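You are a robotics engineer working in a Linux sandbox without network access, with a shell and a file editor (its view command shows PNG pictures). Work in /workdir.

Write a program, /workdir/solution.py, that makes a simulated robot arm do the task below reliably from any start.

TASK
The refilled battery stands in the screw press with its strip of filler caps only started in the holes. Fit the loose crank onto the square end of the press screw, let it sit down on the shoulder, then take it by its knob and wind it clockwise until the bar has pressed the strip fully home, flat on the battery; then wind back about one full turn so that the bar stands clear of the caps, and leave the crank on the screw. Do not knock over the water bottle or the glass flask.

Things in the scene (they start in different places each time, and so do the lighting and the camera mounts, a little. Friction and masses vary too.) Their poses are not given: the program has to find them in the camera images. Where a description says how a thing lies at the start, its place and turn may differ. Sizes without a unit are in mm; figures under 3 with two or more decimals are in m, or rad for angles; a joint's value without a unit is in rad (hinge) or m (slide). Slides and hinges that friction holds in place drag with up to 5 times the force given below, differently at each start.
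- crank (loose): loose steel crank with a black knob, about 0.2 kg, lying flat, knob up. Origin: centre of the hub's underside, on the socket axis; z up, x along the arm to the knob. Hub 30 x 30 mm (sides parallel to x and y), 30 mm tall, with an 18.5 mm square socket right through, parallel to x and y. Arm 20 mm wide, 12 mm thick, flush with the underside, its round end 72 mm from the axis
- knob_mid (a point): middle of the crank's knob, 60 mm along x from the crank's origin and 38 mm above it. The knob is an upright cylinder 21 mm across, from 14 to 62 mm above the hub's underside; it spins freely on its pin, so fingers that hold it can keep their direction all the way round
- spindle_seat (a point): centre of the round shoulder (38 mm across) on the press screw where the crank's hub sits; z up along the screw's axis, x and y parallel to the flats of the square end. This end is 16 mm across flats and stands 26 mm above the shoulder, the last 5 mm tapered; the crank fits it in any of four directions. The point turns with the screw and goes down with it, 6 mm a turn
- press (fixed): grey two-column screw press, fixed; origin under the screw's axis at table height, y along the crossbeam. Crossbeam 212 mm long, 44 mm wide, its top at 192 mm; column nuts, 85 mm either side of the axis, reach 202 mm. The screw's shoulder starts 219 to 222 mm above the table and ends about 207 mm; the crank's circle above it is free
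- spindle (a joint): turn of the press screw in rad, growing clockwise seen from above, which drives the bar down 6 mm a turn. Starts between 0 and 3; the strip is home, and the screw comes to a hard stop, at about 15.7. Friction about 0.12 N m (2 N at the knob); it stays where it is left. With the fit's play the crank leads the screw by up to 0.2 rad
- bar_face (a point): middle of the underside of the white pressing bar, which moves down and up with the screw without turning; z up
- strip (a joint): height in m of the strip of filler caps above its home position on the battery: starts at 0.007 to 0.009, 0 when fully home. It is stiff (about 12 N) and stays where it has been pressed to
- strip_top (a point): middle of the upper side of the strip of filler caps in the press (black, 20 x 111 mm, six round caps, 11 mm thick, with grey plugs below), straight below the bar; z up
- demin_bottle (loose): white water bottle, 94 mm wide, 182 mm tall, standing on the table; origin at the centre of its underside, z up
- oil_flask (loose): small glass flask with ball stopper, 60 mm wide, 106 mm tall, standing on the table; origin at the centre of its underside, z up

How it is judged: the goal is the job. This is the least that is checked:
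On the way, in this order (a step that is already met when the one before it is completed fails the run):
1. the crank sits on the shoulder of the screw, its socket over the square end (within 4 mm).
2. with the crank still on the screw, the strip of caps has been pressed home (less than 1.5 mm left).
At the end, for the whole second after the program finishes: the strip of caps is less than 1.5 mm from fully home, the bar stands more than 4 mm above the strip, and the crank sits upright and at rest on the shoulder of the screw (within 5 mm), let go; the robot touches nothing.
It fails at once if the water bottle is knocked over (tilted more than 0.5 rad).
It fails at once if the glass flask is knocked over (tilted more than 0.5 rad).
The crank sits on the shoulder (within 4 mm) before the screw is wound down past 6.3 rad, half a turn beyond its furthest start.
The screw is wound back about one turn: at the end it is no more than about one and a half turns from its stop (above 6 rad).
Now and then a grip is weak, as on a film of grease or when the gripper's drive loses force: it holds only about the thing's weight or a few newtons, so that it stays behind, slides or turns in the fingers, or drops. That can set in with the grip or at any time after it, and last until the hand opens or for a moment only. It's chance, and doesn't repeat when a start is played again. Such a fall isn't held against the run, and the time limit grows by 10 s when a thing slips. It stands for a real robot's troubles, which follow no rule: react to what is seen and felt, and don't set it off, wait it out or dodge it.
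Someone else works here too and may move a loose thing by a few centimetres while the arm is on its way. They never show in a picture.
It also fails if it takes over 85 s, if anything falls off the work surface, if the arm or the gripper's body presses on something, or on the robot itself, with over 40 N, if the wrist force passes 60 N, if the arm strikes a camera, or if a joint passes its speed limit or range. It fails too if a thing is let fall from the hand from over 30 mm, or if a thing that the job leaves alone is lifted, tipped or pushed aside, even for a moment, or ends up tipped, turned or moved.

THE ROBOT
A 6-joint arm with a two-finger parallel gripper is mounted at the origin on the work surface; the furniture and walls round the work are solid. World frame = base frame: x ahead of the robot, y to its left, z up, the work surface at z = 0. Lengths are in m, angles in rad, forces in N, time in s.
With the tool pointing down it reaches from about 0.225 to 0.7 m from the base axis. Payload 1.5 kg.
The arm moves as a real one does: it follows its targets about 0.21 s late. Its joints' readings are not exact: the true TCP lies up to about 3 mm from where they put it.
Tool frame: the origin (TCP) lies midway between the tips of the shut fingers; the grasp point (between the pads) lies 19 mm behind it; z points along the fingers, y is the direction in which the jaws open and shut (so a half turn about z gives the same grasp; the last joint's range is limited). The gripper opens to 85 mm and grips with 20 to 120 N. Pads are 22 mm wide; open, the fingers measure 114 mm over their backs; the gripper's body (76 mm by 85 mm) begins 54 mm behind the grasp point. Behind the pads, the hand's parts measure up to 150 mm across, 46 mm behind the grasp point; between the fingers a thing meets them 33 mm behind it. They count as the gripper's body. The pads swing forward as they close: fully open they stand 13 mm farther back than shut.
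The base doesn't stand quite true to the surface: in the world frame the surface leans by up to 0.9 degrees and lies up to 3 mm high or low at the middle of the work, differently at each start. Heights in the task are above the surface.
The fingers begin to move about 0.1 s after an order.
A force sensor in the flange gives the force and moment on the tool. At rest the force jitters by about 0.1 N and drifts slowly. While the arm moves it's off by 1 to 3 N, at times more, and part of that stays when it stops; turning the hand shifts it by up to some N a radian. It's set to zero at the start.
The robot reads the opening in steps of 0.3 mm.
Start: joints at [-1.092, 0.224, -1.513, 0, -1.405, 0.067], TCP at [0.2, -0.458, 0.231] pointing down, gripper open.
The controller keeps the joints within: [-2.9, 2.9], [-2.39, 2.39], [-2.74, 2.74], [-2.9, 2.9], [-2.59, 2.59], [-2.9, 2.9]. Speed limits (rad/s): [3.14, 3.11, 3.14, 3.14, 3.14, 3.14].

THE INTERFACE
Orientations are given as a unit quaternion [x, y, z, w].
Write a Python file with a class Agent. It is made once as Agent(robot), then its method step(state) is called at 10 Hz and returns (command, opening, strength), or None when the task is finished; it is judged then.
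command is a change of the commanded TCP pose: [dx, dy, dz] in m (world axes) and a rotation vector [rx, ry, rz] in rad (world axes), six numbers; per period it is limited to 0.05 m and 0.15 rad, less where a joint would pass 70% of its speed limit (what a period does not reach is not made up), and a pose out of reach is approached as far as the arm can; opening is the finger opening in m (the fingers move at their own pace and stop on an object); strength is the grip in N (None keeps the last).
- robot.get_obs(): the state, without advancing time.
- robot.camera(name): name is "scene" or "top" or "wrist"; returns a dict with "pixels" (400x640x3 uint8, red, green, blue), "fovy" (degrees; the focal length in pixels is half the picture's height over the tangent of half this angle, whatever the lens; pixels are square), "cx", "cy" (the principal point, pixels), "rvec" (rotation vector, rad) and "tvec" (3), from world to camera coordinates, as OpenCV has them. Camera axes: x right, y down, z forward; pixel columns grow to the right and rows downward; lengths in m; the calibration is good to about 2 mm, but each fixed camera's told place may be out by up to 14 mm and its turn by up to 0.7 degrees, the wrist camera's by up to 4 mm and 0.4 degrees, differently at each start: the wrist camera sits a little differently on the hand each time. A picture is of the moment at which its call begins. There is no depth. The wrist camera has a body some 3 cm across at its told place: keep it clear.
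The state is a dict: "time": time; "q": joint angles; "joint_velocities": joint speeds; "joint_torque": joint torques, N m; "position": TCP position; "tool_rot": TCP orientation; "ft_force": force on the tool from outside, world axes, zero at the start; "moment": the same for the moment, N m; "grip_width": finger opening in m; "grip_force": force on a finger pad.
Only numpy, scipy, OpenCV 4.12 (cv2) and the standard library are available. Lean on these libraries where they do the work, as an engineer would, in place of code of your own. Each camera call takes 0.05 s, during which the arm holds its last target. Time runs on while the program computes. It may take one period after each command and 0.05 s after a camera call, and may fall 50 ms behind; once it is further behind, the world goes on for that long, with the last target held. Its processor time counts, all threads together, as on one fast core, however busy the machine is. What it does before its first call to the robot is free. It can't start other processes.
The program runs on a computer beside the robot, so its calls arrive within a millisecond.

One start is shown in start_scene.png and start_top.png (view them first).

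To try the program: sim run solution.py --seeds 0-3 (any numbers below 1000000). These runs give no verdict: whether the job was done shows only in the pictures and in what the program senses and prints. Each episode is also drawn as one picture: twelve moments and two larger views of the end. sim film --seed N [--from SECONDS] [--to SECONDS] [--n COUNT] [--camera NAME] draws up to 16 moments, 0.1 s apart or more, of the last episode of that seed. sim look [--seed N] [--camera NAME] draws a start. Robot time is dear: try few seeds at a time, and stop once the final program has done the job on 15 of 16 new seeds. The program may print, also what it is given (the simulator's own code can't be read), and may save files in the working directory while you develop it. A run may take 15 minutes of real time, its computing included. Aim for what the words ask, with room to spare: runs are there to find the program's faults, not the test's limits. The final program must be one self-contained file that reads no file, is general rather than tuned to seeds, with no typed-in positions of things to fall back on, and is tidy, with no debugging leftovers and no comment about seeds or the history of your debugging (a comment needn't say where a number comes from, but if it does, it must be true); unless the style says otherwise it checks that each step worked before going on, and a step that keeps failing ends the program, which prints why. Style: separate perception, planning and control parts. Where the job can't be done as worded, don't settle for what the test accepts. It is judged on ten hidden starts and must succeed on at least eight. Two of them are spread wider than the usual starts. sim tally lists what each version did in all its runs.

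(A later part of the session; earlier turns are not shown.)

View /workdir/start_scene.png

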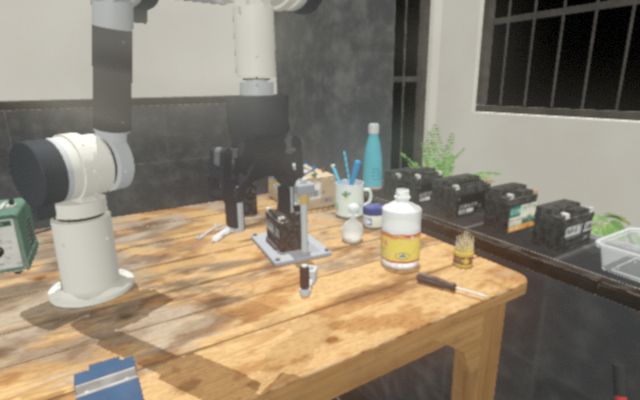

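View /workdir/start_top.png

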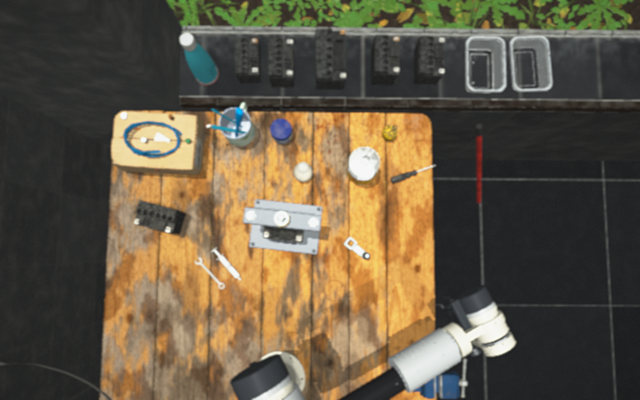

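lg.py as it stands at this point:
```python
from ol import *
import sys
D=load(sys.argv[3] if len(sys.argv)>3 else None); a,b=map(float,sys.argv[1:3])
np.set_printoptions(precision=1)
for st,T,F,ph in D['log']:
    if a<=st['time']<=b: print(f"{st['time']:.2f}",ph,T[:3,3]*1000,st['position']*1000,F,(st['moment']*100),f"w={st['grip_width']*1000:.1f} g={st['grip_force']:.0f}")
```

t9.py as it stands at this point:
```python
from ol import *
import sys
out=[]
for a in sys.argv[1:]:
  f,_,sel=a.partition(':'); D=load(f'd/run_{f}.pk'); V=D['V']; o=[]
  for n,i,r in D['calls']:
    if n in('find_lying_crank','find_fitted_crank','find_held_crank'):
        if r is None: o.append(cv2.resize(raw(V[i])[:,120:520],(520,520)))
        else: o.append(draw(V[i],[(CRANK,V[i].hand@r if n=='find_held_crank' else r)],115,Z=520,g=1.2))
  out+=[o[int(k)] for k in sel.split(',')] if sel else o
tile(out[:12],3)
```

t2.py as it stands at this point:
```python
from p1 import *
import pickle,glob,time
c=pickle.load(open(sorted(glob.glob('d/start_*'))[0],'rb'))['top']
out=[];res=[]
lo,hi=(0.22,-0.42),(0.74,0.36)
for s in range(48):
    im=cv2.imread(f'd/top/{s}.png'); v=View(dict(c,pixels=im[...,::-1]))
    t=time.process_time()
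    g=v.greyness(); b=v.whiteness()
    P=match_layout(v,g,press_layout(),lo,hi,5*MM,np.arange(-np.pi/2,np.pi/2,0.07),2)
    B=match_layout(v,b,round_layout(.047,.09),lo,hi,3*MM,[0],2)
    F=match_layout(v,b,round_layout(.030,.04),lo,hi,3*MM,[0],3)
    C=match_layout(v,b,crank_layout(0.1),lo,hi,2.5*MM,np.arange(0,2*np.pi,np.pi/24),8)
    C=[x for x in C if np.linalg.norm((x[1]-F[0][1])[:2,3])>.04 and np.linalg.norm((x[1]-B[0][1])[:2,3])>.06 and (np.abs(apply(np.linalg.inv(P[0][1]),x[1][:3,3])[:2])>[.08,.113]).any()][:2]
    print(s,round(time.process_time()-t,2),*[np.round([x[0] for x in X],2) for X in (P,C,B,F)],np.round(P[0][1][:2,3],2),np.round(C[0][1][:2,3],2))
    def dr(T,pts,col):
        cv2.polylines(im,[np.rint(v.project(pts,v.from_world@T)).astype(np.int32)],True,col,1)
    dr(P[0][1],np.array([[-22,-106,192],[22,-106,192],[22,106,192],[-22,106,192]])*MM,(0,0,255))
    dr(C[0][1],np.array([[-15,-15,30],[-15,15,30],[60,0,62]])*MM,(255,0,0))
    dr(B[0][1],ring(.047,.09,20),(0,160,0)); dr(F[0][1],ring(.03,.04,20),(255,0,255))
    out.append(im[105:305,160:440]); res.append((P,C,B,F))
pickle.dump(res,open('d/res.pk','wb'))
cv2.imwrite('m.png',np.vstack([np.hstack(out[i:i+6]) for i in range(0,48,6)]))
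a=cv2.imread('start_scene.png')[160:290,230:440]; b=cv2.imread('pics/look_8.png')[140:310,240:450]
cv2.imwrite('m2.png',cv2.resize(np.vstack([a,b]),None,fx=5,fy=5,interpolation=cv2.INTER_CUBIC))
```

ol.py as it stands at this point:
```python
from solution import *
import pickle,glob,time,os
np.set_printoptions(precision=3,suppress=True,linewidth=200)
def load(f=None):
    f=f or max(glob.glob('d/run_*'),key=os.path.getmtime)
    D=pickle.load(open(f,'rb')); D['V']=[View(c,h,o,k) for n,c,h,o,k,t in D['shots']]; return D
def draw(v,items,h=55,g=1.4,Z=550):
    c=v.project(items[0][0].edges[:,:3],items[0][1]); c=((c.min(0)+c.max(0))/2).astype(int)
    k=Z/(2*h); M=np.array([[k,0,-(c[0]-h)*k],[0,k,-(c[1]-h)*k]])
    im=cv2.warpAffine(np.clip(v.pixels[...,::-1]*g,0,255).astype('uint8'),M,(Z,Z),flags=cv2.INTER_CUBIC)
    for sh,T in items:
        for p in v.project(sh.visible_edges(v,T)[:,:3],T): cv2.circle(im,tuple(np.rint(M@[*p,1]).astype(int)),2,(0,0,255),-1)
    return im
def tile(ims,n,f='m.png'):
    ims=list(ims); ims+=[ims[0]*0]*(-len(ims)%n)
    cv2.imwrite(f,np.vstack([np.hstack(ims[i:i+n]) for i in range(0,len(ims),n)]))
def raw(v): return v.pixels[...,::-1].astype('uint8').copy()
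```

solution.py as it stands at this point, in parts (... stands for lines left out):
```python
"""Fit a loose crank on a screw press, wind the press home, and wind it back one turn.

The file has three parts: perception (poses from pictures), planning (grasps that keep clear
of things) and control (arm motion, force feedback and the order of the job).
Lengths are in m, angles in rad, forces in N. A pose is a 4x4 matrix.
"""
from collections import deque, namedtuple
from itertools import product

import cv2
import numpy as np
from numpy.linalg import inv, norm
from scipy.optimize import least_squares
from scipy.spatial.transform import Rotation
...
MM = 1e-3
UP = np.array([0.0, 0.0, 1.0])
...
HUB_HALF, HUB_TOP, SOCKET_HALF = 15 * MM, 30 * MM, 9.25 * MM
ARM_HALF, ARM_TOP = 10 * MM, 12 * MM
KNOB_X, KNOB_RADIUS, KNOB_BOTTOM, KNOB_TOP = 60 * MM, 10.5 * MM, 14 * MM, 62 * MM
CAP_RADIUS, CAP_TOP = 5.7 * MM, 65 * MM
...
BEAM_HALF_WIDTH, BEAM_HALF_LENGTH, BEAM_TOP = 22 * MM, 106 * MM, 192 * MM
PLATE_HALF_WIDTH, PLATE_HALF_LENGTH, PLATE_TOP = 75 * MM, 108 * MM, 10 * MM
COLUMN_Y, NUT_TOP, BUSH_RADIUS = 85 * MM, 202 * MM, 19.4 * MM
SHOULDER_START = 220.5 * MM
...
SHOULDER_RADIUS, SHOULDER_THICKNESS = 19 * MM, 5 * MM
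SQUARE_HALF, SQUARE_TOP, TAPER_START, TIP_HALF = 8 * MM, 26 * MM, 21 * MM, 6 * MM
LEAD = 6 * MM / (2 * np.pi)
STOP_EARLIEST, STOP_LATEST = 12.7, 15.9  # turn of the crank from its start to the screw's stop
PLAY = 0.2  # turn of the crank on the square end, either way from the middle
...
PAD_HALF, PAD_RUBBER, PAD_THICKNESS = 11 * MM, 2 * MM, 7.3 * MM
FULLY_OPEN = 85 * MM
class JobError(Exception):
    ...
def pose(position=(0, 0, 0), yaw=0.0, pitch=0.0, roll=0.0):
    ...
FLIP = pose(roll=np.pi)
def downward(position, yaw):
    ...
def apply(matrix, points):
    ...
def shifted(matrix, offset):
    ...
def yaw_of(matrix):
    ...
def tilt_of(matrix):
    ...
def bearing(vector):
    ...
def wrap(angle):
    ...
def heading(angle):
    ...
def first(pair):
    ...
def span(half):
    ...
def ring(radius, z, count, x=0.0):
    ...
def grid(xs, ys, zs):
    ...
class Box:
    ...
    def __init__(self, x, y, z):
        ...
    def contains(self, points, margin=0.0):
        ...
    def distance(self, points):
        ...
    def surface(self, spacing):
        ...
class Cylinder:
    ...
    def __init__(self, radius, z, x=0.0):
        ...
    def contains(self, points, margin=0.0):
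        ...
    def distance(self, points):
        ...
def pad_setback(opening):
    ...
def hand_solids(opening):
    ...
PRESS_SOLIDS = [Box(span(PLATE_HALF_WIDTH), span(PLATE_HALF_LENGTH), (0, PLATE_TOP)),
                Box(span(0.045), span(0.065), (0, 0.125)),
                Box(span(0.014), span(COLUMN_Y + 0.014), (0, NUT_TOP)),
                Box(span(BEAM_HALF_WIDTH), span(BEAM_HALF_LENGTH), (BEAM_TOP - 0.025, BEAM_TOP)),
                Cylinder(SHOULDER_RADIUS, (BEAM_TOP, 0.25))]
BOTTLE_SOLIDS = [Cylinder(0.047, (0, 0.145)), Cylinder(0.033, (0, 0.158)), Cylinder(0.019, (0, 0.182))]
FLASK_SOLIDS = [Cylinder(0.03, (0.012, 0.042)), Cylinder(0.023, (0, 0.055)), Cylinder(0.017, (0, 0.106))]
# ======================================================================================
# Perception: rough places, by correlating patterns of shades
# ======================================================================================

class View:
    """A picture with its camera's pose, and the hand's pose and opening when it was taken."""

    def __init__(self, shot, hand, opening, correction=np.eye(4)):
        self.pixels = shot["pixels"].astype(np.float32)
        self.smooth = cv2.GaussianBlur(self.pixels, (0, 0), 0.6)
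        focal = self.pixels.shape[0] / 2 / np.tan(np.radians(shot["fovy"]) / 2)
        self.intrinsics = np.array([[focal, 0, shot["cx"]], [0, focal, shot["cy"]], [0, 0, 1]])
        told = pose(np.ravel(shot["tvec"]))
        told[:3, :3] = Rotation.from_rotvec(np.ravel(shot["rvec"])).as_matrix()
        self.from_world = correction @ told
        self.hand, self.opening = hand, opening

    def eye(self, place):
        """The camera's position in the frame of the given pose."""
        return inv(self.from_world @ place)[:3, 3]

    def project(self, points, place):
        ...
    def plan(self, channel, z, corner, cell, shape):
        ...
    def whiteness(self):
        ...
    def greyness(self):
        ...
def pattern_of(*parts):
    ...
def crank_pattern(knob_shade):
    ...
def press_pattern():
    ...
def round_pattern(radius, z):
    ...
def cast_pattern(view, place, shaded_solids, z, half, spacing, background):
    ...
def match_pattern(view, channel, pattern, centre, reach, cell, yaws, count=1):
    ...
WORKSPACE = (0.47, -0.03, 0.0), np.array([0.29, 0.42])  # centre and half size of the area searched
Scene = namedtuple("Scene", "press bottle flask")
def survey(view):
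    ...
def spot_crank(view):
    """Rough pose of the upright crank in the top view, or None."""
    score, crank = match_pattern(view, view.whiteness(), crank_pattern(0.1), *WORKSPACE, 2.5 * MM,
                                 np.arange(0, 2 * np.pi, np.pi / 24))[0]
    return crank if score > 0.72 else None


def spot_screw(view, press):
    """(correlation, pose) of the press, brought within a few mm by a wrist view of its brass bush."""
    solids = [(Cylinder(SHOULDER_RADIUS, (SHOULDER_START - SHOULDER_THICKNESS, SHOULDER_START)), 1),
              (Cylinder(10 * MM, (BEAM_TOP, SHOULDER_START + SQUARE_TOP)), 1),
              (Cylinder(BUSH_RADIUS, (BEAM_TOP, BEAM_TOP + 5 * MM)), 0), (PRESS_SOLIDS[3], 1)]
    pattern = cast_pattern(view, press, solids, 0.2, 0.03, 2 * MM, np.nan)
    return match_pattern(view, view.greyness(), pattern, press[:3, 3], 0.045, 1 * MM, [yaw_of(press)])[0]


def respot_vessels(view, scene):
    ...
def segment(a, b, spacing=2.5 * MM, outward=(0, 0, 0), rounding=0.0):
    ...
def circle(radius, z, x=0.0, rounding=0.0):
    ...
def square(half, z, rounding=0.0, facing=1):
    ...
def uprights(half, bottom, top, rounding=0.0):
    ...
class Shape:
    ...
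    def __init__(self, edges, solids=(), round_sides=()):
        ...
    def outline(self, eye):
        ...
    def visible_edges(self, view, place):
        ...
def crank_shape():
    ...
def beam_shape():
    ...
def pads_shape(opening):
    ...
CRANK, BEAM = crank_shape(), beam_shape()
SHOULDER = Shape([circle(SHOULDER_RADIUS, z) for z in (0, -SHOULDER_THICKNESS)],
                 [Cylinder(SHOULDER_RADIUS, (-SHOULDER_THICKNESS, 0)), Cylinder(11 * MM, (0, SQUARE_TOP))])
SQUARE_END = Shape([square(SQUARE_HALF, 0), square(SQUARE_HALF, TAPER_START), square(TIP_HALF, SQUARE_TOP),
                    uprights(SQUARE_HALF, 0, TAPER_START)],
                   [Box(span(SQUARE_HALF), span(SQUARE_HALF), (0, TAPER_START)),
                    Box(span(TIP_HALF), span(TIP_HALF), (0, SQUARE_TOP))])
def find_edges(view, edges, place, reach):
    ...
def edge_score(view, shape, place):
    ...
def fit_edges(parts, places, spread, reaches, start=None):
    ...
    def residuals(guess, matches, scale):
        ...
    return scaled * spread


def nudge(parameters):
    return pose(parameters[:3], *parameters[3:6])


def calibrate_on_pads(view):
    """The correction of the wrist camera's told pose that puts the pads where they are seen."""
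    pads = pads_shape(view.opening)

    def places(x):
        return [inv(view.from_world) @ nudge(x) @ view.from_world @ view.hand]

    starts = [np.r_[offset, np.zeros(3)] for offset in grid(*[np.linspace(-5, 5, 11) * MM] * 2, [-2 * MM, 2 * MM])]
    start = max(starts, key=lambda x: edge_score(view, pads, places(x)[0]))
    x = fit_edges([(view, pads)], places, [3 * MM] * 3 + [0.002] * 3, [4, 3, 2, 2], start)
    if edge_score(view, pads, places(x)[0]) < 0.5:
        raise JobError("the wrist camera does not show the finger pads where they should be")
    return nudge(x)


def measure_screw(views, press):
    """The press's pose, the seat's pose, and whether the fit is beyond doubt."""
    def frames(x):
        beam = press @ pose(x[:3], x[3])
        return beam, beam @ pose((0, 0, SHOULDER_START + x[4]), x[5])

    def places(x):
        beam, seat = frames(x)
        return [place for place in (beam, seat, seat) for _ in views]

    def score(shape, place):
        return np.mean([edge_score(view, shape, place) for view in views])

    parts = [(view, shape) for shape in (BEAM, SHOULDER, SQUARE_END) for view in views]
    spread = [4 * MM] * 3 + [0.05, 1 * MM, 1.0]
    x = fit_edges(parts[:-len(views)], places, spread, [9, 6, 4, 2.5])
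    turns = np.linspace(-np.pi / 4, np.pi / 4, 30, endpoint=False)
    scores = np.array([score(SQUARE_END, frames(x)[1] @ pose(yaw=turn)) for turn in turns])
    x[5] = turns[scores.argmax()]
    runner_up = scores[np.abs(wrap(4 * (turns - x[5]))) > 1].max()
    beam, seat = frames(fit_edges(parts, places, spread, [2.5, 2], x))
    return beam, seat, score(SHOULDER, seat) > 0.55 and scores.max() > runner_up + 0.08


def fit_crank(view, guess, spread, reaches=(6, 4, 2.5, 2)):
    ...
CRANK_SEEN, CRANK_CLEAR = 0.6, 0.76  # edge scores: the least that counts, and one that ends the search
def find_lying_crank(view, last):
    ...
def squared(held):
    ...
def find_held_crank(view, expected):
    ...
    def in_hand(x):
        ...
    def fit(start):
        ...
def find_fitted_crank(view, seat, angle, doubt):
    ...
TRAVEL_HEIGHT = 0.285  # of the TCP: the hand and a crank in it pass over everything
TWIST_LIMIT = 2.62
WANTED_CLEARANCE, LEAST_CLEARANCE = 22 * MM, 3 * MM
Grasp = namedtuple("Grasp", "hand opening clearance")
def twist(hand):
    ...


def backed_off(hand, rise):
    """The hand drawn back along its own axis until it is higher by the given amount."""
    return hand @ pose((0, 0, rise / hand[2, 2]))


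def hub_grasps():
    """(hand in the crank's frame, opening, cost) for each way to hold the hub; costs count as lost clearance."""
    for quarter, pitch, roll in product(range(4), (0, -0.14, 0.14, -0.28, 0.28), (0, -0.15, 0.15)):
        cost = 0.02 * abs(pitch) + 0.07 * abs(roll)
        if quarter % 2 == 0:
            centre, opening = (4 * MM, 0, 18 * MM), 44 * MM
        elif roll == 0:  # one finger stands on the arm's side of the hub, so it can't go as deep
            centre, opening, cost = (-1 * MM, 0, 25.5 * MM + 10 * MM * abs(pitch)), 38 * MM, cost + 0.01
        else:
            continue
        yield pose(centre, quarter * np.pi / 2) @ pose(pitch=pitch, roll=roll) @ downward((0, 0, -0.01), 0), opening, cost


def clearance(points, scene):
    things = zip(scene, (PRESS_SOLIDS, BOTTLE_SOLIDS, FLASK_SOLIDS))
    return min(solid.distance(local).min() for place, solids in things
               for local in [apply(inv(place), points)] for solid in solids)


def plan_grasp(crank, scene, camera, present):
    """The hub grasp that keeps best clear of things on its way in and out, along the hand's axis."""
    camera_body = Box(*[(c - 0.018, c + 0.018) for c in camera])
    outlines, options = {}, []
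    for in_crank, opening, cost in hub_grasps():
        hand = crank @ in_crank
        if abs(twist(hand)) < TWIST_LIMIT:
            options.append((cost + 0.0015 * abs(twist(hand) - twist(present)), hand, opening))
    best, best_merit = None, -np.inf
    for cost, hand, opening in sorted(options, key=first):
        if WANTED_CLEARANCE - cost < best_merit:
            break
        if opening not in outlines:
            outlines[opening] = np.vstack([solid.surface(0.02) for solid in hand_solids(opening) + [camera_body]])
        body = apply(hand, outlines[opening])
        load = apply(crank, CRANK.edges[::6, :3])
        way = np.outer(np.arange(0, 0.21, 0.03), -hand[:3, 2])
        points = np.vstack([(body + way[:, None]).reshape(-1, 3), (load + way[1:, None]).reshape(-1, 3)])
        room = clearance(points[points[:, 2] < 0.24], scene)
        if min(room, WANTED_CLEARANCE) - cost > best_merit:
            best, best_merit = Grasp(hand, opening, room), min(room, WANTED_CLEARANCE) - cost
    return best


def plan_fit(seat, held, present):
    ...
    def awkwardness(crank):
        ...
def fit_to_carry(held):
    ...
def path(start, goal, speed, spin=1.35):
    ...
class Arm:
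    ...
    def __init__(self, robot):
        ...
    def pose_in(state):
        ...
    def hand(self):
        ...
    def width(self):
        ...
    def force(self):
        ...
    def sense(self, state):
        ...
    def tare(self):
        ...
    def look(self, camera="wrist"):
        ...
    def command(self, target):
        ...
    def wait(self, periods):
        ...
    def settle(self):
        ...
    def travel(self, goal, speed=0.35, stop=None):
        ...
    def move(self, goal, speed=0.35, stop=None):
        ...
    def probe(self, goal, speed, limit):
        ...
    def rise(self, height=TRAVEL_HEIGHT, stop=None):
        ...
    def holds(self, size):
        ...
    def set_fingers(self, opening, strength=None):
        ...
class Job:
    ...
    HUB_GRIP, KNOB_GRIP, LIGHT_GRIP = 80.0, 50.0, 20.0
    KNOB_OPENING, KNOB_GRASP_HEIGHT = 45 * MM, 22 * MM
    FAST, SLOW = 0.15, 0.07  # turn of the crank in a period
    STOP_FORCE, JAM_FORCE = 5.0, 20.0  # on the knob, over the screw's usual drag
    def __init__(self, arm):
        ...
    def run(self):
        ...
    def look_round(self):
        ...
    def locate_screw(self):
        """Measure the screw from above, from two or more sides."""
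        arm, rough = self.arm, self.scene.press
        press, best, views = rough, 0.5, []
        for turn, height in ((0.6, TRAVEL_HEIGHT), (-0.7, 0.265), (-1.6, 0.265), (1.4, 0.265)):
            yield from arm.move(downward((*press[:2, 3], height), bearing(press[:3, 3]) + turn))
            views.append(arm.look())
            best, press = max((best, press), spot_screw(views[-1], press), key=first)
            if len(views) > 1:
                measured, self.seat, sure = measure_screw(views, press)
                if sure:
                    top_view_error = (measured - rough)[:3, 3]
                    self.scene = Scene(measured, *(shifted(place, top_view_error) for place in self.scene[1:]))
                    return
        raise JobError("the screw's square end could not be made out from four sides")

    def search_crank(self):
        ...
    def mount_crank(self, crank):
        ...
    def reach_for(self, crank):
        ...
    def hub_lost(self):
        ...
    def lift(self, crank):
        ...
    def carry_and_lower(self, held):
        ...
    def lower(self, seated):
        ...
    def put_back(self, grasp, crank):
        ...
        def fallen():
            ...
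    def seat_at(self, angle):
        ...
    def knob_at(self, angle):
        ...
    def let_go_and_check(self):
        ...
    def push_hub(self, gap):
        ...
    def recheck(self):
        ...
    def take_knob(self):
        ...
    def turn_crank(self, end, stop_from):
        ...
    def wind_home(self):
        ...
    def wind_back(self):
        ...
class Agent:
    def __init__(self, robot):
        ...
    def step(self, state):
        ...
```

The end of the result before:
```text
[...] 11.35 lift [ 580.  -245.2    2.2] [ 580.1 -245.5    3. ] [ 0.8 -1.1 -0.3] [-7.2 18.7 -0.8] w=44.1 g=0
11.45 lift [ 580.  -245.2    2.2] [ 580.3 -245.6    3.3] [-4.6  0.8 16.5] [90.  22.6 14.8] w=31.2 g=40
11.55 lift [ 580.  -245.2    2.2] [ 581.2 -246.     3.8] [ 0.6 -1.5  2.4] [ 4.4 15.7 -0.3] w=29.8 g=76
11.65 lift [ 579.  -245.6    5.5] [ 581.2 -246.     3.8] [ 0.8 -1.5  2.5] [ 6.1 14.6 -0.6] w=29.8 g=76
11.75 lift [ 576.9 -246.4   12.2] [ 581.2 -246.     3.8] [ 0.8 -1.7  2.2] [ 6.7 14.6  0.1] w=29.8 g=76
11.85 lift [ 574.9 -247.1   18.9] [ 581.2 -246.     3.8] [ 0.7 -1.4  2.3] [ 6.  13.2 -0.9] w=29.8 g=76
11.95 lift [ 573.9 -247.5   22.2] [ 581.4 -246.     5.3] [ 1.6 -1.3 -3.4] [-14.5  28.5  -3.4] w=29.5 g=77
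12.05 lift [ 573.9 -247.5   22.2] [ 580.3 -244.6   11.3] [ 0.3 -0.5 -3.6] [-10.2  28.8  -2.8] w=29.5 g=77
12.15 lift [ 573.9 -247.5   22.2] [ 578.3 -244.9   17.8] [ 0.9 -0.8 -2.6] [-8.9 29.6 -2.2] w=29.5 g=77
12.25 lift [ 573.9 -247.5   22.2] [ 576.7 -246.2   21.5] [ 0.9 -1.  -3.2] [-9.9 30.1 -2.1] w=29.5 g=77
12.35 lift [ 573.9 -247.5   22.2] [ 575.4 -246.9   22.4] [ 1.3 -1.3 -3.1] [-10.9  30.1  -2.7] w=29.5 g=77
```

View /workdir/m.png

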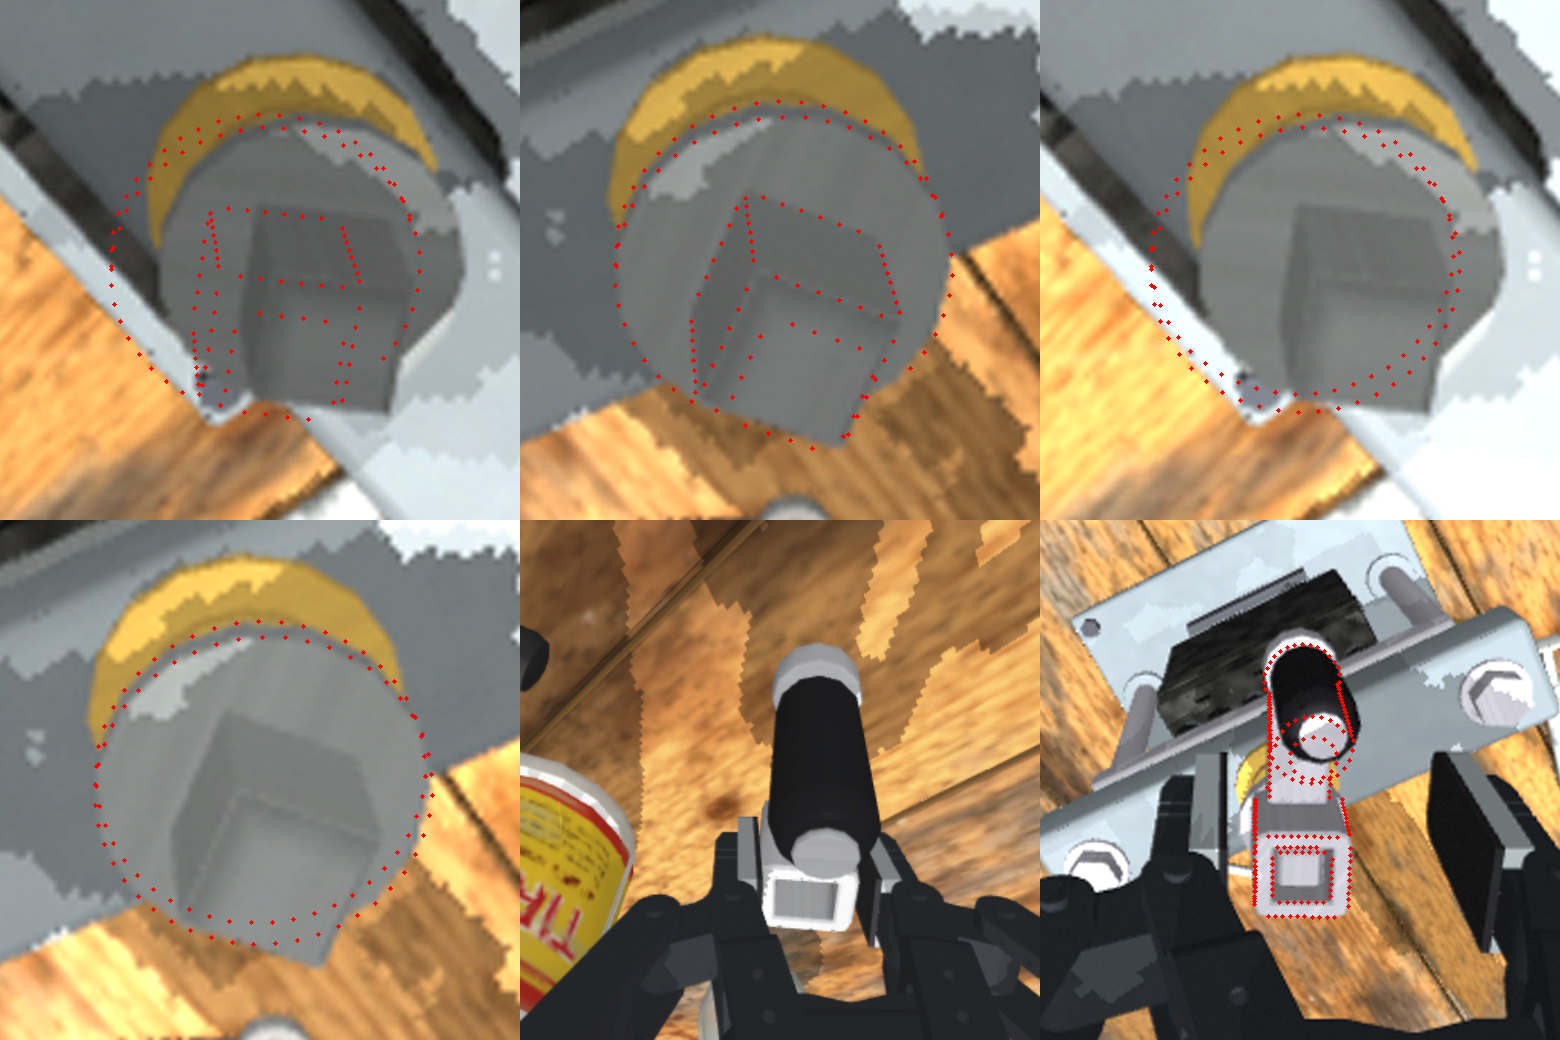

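```bash
cd /workdir; cat > t15.py <<'E'
from ol import *
np.set_printoptions(precision=2)
o=[]
for f in ('20915871','20915795'):
    D=load(f'd/run_{f}.pk'); V=D['V']; B,se,_=[r for n,i,r in D['calls'] if n=='measure_screw'][-1]
    k=D['shots'][2][4]; print(k[:3,3]*1e3,Rotation.from_matrix(k[:3,:3]).as_rotvec()*1e3)
    for j in (0,2,3):
        v=View(*D['shots'][j][1:4],k); o.append(draw(v,[(pads_shape(v.opening),v.hand)],150,Z=750)[200:560]); print(j,edge_score(v,pads_shape(v.opening),v.hand),v.eye(v.hand)*1e3)
    for v in V[2:4]:
        b,s,ok=measure_screw([v],spot_screw(v,B)[1]); print(s[:3,3]*1e3,yaw_of(s),b[2,3]*1e3,ok,edge_score(v,SHOULDER,s),edge_score(v,BEAM,b),yaw_of(v.hand))
tile(o,2)
E
python3 t15.py; python3 lg.py 2 4.7 d/run_20915871.pk; python3 lg.py 17.6 21.5 d/run_20915795.pk
```

View /workdir/m.png

```text
[-3.88 -4.17 -2.71] [-0.17  0.45  3.81]
0 0.649202869541551 [  80.77  -16.93 -140.43]
2 0.6504491581993803 [  80.77  -16.93 -140.43]
3 0.575855881833274 [  80.77  -16.93 -140.43]
[449.74  43.14 220.52] 0.6082427558146698 -1.5541800272296251 True 0.857275937692727 0.7970611796967384 0.7192356864836965
[444.86  48.06 218.89] 0.6081906340814398 -3.122741409243135 True 0.9446982902414224 0.8479463389734206 -0.6029149215494614
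[ 1.83  0.69 -4.08] [-0.51 -1.44 -4.57]
0 0.8941905352544717 [  84.91  -22.65 -137.56]
2 0.8680613181187633 [  84.91  -22.65 -137.56]
3 0.8483837458687549 [  84.91  -22.65 -137.56]
[472.04  21.87 217.3 ] -0.5421473599650094 -1.7332919339646422 True 0.8730922429521363 0.8660857975485006 0.6513047274298499
[472.41  22.44 219.21] -0.5329723554988258 -1.8106198883863354 True 0.8959993064553956 0.9115755995509172 -0.648885570513082
2.04  [445.1  44.9 283.9] [404.6 -39.7 276.7] [-1.5  0.7 -1.3] [2.2 7.4 3.4] w=85.0 g=0
2.14  [450.  55. 285.] [419.2  -9.8 280.2] [-2.7 -0.4 -0.8] [3.1 5.3 3.1] w=85.0 g=0
2.24  [450.  55. 285.] [432.1  17.  283. ] [-4.2  1.4  0.1] [5.1 5.2 5. ] w=85.0 g=0
2.34  [450.  55. 285.] [441.2  36.7 284.7] [-3.   1.6  0.1] [7.6 5.4 4.2] w=85.0 g=0
2.44  [450.  55. 285.] [445.9  47.5 285.5] [-3.   1.2  0.7] [4.  6.  5.5] w=85.0 g=0
2.54  [450.  55. 285.] [448.1  51.7 285.7] [-3.5  0.8  0.2] [2.5 7.8 5.3] w=85.0 g=0
2.64  [450.  55. 285.] [449.1  53.1 285.7] [-3.4  0.8 -0.1] [2.3 7.8 6.3] w=85.0 g=0
2.74  [450.   54.6 284.3] [449.6  53.7 285.7] [-2.7  0.7  0.2] [1.7 6.7 4.6] w=85.0 g=0
2.89  [450.   53.8 283. ] [449.9  54.1 285.6] [-3.2  0.5  0.4] [2.1 6.9 4.1] w=85.0 g=0
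2.99  [450.   52.6 281. ] [449.9  54.2 285.4] [-3.2 -0.   0.2] [0.6 7.4 4.2] w=85.0 g=0
3.09  [450.   51.4 279. ] [450.   54.2 285.4] [-3.   0.1 -0.7] [0.7 7.2 5. ] w=85.0 g=0
3.19  [450.   50.2 277. ] [450.   54.2 285.4] [-3.1 -0.   0.5] [0.2 6.4 4.8] w=85.0 g=0
3.29  [450.  49. 275.] [450.1  54.2 285.2] [-2.9 -0.   0.6] [3.9 5.8 4.6] w=85.0 g=0
3.39  [450.   47.8 273. ] [450.3  54.1 283.4] [-3.5  0.6  0.2] [1.2 6.3 3.7] w=85.0 g=0
3.49  [450.   46.6 271. ] [450.2  53.1 281.3] [-2.6  0.9  0.7] [1.6 5.6 3.7] w=85.0 g=0
3.59  [450.   45.4 269. ] [450.2  52.  279.4] [-3.   1.8  0.2] [2.6 6.3 4.1] w=85.0 g=0
3.69  [450.   44.2 267. ] [450.2  50.8 277.4] [-1.6  0.4  0.4] [1.7 4.4 2.7] w=85.0 g=0
3.79  [450.   43.4 265.7] [450.2  49.7 275.5] [-1.6  1.3  0.4] [2.5 3.7 1.9] w=85.0 g=0
3.89  [450.  43. 265.] [450.2  48.5 273.6] [-1.7  1.2  1.6] [2.9 2.1 2.3] w=85.0 g=0
3.99  [450.  43. 265.] [450.2  47.5 271.9] [ 0.   1.2 -0.1] [3.7 2.3 2.2] w=85.0 g=0
4.09  [450.  43. 265.] [450.2  46.8 270.6] [-1.4  1.2  0.2] [2.7 1.2 1.9] w=85.0 g=0
4.19  [450.  43. 265.] [450.2  46.4 269.7] [-1.1  0.1  0.3] [-0.4  2.2  1.3] w=85.0 g=0
4.29  [450.  43. 265.] [450.4  45.8 268.7] [-0.8  0.8  0.8] [1.4 0.1 0.9] w=85.0 g=0
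4.39  [450.  43. 265.] [450.2  44.8 267.3] [-0.9  1.2  0.3] [2.5 2.4 2.3] w=85.0 g=0
4.49  [450.  43. 265.] [450.   44.  266.5] [0.2 1.4 0.3] [ 2.4 -1.1  1.9] w=85.0 g=0
4.59  [450.  43. 275.] [450.   43.5 266.1] [-0.8  1.5  0.4] [2.9 0.3 2.1] w=85.0 g=0
17.61  [523.8  -8.4 291.5] [523.5  -8.2 294.7] [0. 0. 0.] [ 2.1  6.3 -6.4] w=45.1 g=0
18.00  [523.9  -8.3 286.5] [523.9  -8.7 294.6] [-0.1  0.1  0. ] [ 3.3  7.2 -5.6] w=45.1 g=0
18.10  [523.9  -8.3 278.9] [523.9  -8.7 294.5] [ 0.2 -0.   0.2] [ 2.8  6.1 -6.2] w=45.1 g=0
18.20  [524.   -8.2 271.3] [524.2  -8.7 294. ] [0.2 0.1 1.4] [ 3.5  8.5 -6.2] w=45.1 g=0
18.30  [524.   -8.1 263.8] [524.8  -8.7 288.4] [ 0.6 -0.7  1.8] [-0.5 10.9 -3.5] w=45.1 g=0
18.40  [524.1  -8.  256.2] [524.2  -8.7 280.3] [ 1.3 -0.3  1.8] [ 0.7  8.9 -5.3] w=45.1 g=0
18.50  [524.1  -7.9 248.6] [524.1  -8.7 272.5] [ 0.1 -0.3  2. ] [-0.7  9.8 -4.9] w=45.1 g=0
18.60  [524.2  -7.8 243.6] [524.1  -8.7 264.8] [ 0.8 -0.   0.7] [ 1.9  9.5 -4.9] w=45.1 g=0
18.70  [524.2  -7.8 241. ] [524.2  -8.7 257.2] [ 1.2 -0.7  1.3] [-0.7  6.7 -3.1] w=45.1 g=0
18.80  [524.2  -7.8 241. ] [524.1  -8.7 250.4] [ 0.1 -0.2  1.8] [-1.6 11.1 -3.8] w=45.1 g=0
18.90  [524.2  -7.8 241. ] [524.1  -8.7 245.6] [ 0.4 -0.6  0.7] [-1.5  7.9 -3.2] w=45.1 g=0
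19.00  [524.2  -7.8 241. ] [524.2  -8.7 243.1] [ 0.  -0.5  1.2] [-0.5 10.7 -4.5] w=45.1 g=0
19.10  [524.2  -7.8 241. ] [524.3  -8.7 242.3] [ 0.6 -0.1  1.1] [ 1.1  7.1 -4.6] w=45.1 g=0
19.20  [524.2  -7.8 241. ] [524.4  -8.7 242. ] [0.8 0.1 1.3] [ 1.5  8.4 -4.1] w=45.1 g=0
19.30  [524.2  -7.8 241. ] [524.4  -8.7 241.8] [0. 0. 0.] [ 1.   8.3 -5.2] w=45.1 g=0
19.40  [524.2  -7.8 241. ] [524.3  -8.7 241.7] [-0.2 -0.1  0. ] [ 1.8  8.1 -4.6] w=45.1 g=0
19.50  [524.2  -7.8 241. ] [524.3  -8.7 241.7] [-0.1  0.  -0. ] [ 0.2  7.7 -4.2] w=31.6 g=0
19.60  [524.2  -7.8 241. ] [524.3  -8.6 241.7] [ 0.  -0.5  2. ] [ 0.3 12.6 -3.3] w=19.8 g=49
19.70 turn_crank [523.2  -9.4 241. ] [524.3  -8.6 241.7] [ 0.2 -0.5  1.8] [-0.9  8.1 -2.7] w=19.8 g=49
19.80 turn_crank [521.2 -12.3 241. ] [524.3  -8.6 241.7] [ 0.3 -0.5  1.5] [-0.7  9.1 -4.2] w=19.8 g=49
19.90 turn_crank [517.9 -16.6 240.9] [524.1  -8.6 241.5] [ 1.  -0.9  3.8] [-4.2 -0.7 -4.8] w=19.8 g=49
20.00 turn_crank [513.  -21.8 241.3] [524.3  -8.8 240.6] [ 4.4 -2.  13.1] [-22.1 -40.4  -6.4] w=19.8 g=50
20.10 turn_crank [506.  -27.4 241.6] [522.7 -10.7 240.3] [ 4.1 -1.7 14.3] [  3.8 -28.9  -5.4] w=19.8 g=50
20.20 turn_crank [498.3 -32.  242. ] [520.  -14.5 240.6] [ 5.5 -1.2 14.1] [ 19.3 -67.3  -5.4] w=19.8 g=50
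20.30 turn_crank [490.1 -35.3 242.2] [515.4 -19.4 240.8] [ 6.2 -3.5 12.4] [ -9.2 -97.6  -6.3] w=19.8 g=50
20.40 turn_crank [481.4 -37.4 242.5] [509.2 -24.7 241.1] [ 6.5 -3.9 11.7] [ -41.6 -119.   -10. ] w=19.8 g=50
20.50 turn_crank [472.6 -38.3 242.7] [501.8 -29.4 241.4] [ 6.3 -6.8 11.5] [ -84.3 -127.    -5.7] w=19.8 g=50
20.60 turn_crank [463.7 -37.9 242.9] [493.7 -33.1 241.7] [ 6.1 -9.4 11.2] [-122.3 -128.3   -7.4] w=19.8 g=50
20.70 turn_crank [455.1 -36.2 242.8] [485.1 -35.6 242. ] [  5.3 -10.2  11.2] [-150.6 -119.5  -10.6] w=19.8 g=50
20.80 turn_crank [446.7 -33.2 242.6] [476.  -36.9 242.3] [  3.9 -10.9  11.7] [-150.8  -96.7   -9.7] w=19.8 g=50
20.90 turn_crank [439.  -28.9 242.5] [467.  -36.9 242.6] [ 2.4 -8.3 12.9] [-100.4  -82.2   -9.5] w=19.8 g=50
21.00 turn_crank [432.  -23.2 242.3] [458.6 -36.1 242.6] [ 3.  -1.4 13.8] [  51.5 -108.2   -8.5] w=19.8 g=50
21.10 turn_crank [425.9 -16.5 242.2] [450.6 -33.6 242.9] [ 4.  -3.7 15.5] [  20.3 -113.5   -7.8] w=19.8 g=51
21.20 turn_crank [420.9  -9.2 242. ] [442.8 -29.7 243.1] [ 0.7 -6.4 16.7] [-40.7 -93.6 -10.9] w=19.8 g=51
21.30 turn_crank [416.9  -1.2 241.9] [435.6 -24.7 243.3] [-1.7 -9.4 20.2] [-116.4  -46.6  -10.9] w=19.8 g=51
21.40 turn_crank [414.1   7.1 241.8] [429.3 -19.  243.5] [ -5.4 -11.5  23.6] [-153.5    5.1  -11.4] w=19.8 g=52
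21.50 turn_crank [412.4  15.7 241.6] [424.  -12.5 243.6] [-10.5 -13.1  26.9] [-200.1   87.5  -12. ] w=19.8 g=52
```

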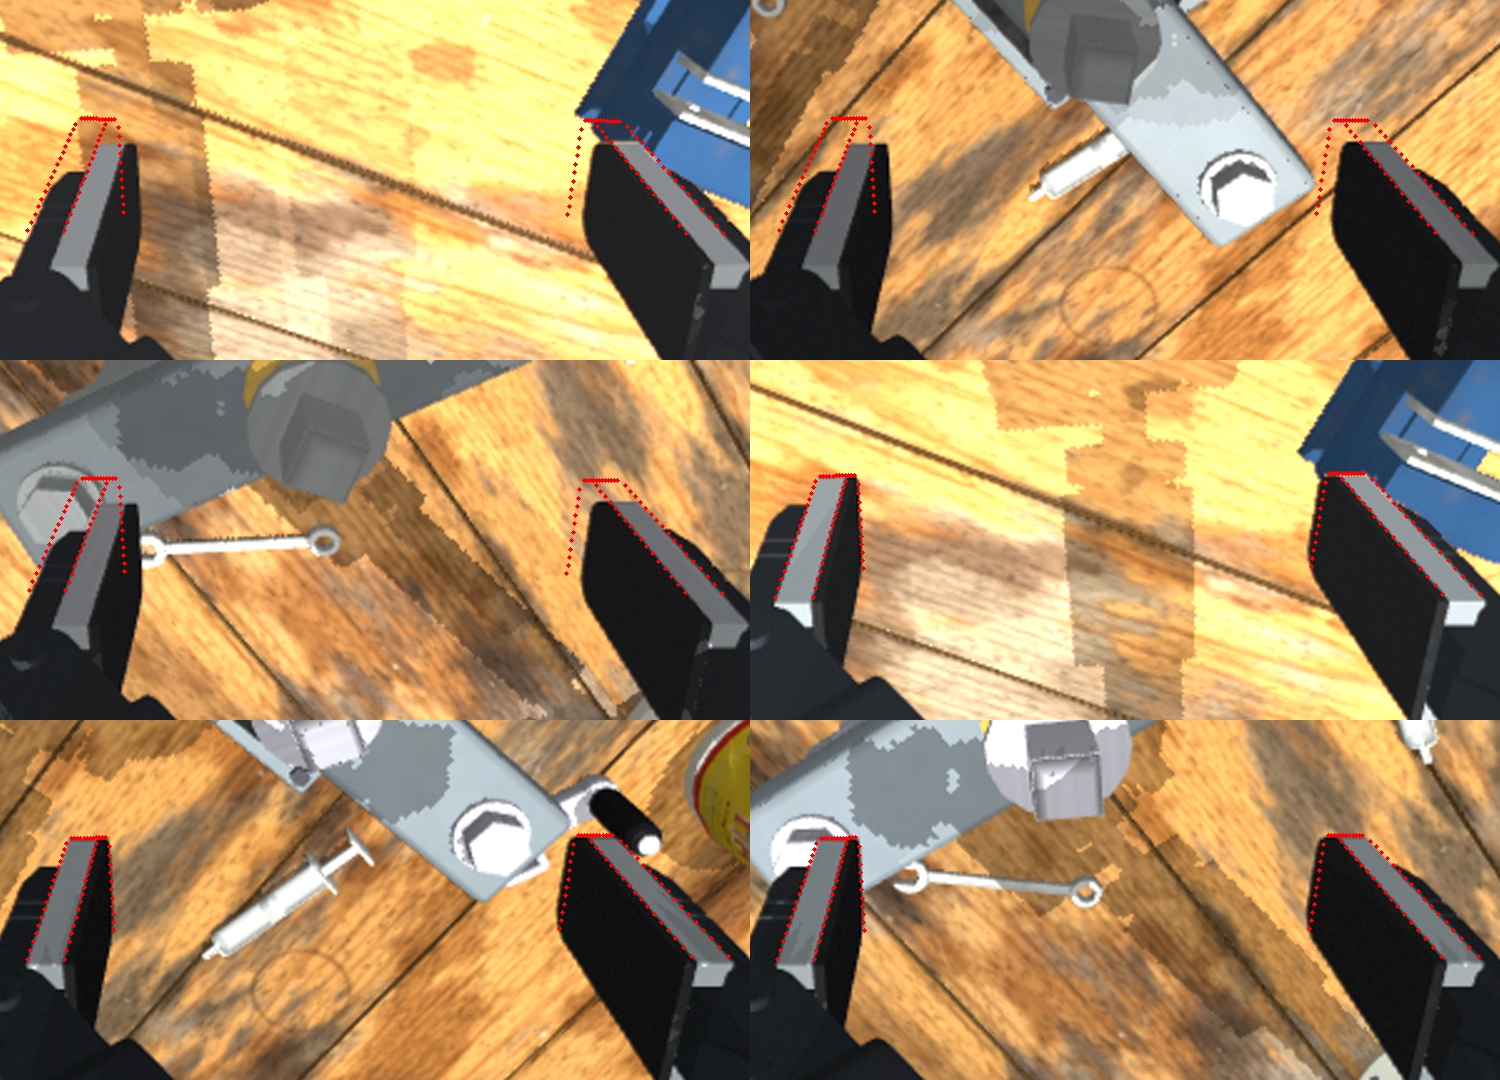

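```bash
cd /workdir; python3 - <<'E'
s=open('solution.py').read()
def rep(a,b):
    global s
    assert s.count(a)>=1,a
    s=s.replace(a,b)
def between(a,b,new):
    global s
    i=s.index(a); j=s.index(b,i); s=s[:i]+new+s[j:]
between("def calibrate_on_pads","def measure_screw",'''def calibrate_on_pads(views):
    """The correction of the wrist camera's told pose that puts the open pads where they are seen, or None."""
    pads = pads_shape(views[0].opening)

    def places(x):
        return [inv(view.from_world) @ nudge(x) @ view.from_world @ view.hand for view in views]

    def score(x):
        return np.mean([edge_score(view, pads, place) for view, place in zip(views, places(x))])

    steps = np.linspace(-4.8, 4.8, 9) * MM
    starts = sorted(np.pad(grid(steps, steps, steps[1::3]), ((0, 0), (0, 3))), key=score, reverse=True)
    best = max((fit_edges([(view, pads) for view in views], places, [3 * MM] * 3 + [0.002] * 3, [4, 3, 2, 2], start)
                for start in starts[:5]), key=score)
    return nudge(best) if score(best) > 0.75 else None


''')
rep('''    def __init__(self, shot, hand, opening, correction=np.eye(4)):
''','''    def __init__(self, shot, hand, opening, correction):
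''')
rep("        self.hand, self.opening = hand, opening\n",'''        self.hand, self.opening = hand, opening

    def corrected(self, correction):
        view = copy(self)
        view.from_world = correction @ self.from_world
        return view
''')
rep("from itertools import product","from copy import copy\nfrom itertools import product")
rep('''    return beam, seat, score(SHOULDER, seat) > 0.55 and scores.max() > runner_up + 0.08''','''    views_agree = min(edge_score(view, SHOULDER, seat) for view in views) > 0.55
    return beam, seat, views_agree and scores.max() > runner_up + 0.08''')
rep("def spot_screw",'''def free_room(view):
    """Points on the table, and how far each is from the nearest thing that is not bare wood in the top view."""
    (centre, reach), cell = WORKSPACE, 4 * MM
    low, shape = np.array(centre[:2]) - reach - 0.1, np.rint(2 * (reach + 0.1) / cell).astype(int)
    grey, white = (view.plan(channel, 0.0, low, cell, shape) for channel in (view.greyness(), view.whiteness()))
    things = (grey < -0.2) | ((grey > 0.7) & (white > 1.25 * np.median(white))) | (grey > 0.95)
    room = cv2.distanceTransform(np.pad(~things, 1).astype(np.uint8), cv2.DIST_L2, 5)[1:-1, 1:-1] * cell
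    return grid(low[0] + cell * np.arange(shape[0]), low[1] + cell * np.arange(shape[1]), [0]), room.ravel()


def spot_screw''')
between("def hub_grasps","def clearance",'''PITCHES = (0, -0.14, 0.14, -0.28, 0.28)


def grasp_at(centre, yaw, pitch):
    """The hand with the front part of its pads at a point, leaning about the jaws' axis."""
    return pose(centre, yaw, pitch) @ downward((0, 0, -0.01), 0)


def hub_grasps():
    """(hand in the crank's frame, opening, cost) of the ways to hold the hub; a cost counts as lost clearance."""
    for quarter, pitch in product(range(4), PITCHES):
        yaw, cost = quarter * np.pi / 2, 0.02 * abs(pitch)
        if quarter % 2 == 0:
            yield grasp_at((4 * MM, 0, 18 * MM), yaw, pitch), 44 * MM, cost
        else:  # one finger stands over the arm, so it cannot go as deep
            yield grasp_at((-1 * MM, 0, (25.5 + 10 * abs(pitch)) * MM), yaw, pitch), 38 * MM, cost + 0.008


def knob_grasps():
    """The same for the top of the knob."""
    for yaw, pitch in product(np.arange(0, 2 * np.pi, np.pi / 8), PITCHES):
        yield grasp_at((KNOB_X, 0, 52 * MM), yaw, pitch), 32 * MM, 0.02 * abs(pitch)


''')
rep('''def plan_grasp(crank, scene, camera, present):
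    """The hub grasp that''','''def plan_grasp(grasps, crank, scene, camera, present):
    """Of the given grasps, the one that''')
rep("in hub_grasps():","in grasps:")
open('solution.py','w').write(s)
E
sed -i 's/View(c,h,o,k)/View(c,h,o,k)/' ol.py
cat > t16.py <<'E'
from ol import *
I=np.eye(4)
c=pickle.load(open(sorted(glob.glob('d/start_*'))[0],'rb'))['top']; res=pickle.load(open('d/res.pk','rb')); out=[]
cam=np.array([0.0856,-0.0208,-0.1416])
for s,(P,C,B,F) in enumerate(res):
    v=View(dict(c,pixels=cv2.imread(f'd/top/{s}.png')[...,::-1]),I,0,I); sc=Scene(P[0][1],B[0][1],F[0][1]); k=C[0][1]; pres=downward((.5,0,.3),0)
    g=plan_grasp(hub_grasps(),k,sc,cam,pres)
    if g.clearance<.018: t=time.time(); h=plan_grasp(knob_grasps(),k,sc,cam,pres); print(s,round(g.clearance*1e3),round(h.clearance*1e3),round(time.time()-t,2))
    pts,room=free_room(v); r=norm(pts,axis=1); ok=(r>.3)&(r<.56); b=np.argmax(np.where(ok,room,0))
    im=np.clip(room.reshape(195,-1)*1500+60*(room.reshape(195,-1)>0),0,255).astype('uint8')[::-1,::-1].copy(); im=cv2.cvtColor(im,cv2.COLOR_GRAY2BGR)
    cv2.putText(im,f'{s} {room[b]*1e3:.0f} {pts[b,0]:.2f} {pts[b,1]:.2f}',(2,14),0,.5,(0,0,255)); out.append(im)
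tile(out,6)
for f in sorted(glob.glob('d/run_*'))[3:]:
    D=pickle.load(open(f,'rb')); sh=[View(c,h,o,I) for n,c,h,o,k,t in D['shots'][:3]]
    t=time.time(); r=[calibrate_on_pads(x) for x in ([sh[0]],[sh[0],sh[2]])]; print(f,*[None if k is None else k[:3,3]*1e3 for k in r],D['shots'][2][4][:3,3]*1e3,round(time.time()-t,2))
E
python3 t16.py
```

View /workdir/m.png

```text
2 16 26 0.03
9 -7 14 0.07
45 15 27 0.03
46 9 25 0.05
d/run_20509176.pk [ 2.228  2.101 -1.76 ] [ 2.41   2.117 -1.537] [ 2.229  2.106 -1.747] 0.5
d/run_20509580.pk [-2.094  1.457 -1.761] [-1.982  1.479 -1.339] [-2.092  1.456 -1.776] 0.51
d/run_20608089.pk [ 0.814 -0.112 -2.679] [ 1.076 -0.17  -2.469] [ 0.781 -0.094 -2.668] 0.52
d/run_20608206.pk [ 0.654 -2.009  1.74 ] [ 0.715 -1.983  1.972] [ 0.642 -1.998  1.744] 0.51
d/run_20608209.pk [1.116 2.41  0.274] [1.234 2.436 0.453] [0.891 2.266 1.172] 0.5
d/run_20608294.pk [ 1.742 -3.261 -0.848] [ 1.895 -3.347 -0.348] [ 1.746 -3.268 -0.848] 0.51
d/run_20915708.pk [-0.949  0.994 -2.177] [-0.814  0.92  -1.756] [-0.946  0.996 -2.178] 0.51
d/run_20915795.pk [ 1.822  0.702 -4.064] [ 1.99   0.746 -3.861] [ 1.829  0.69  -4.082] 0.51
d/run_20915871.pk [-0.832  0.004 -2.257] [-0.786 -0.053 -1.972] [-3.885 -4.167 -2.709] 0.46
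d/run_20929826.pk [-1.643  1.532  0.84 ] [-1.527  1.496  1.398] [-1.645  1.529  0.852] 0.5
d/run_20974734.pk [1.462 2.554 0.295] [1.024 2.324 2.477] [1.468 2.553 0.292] 0.56
```

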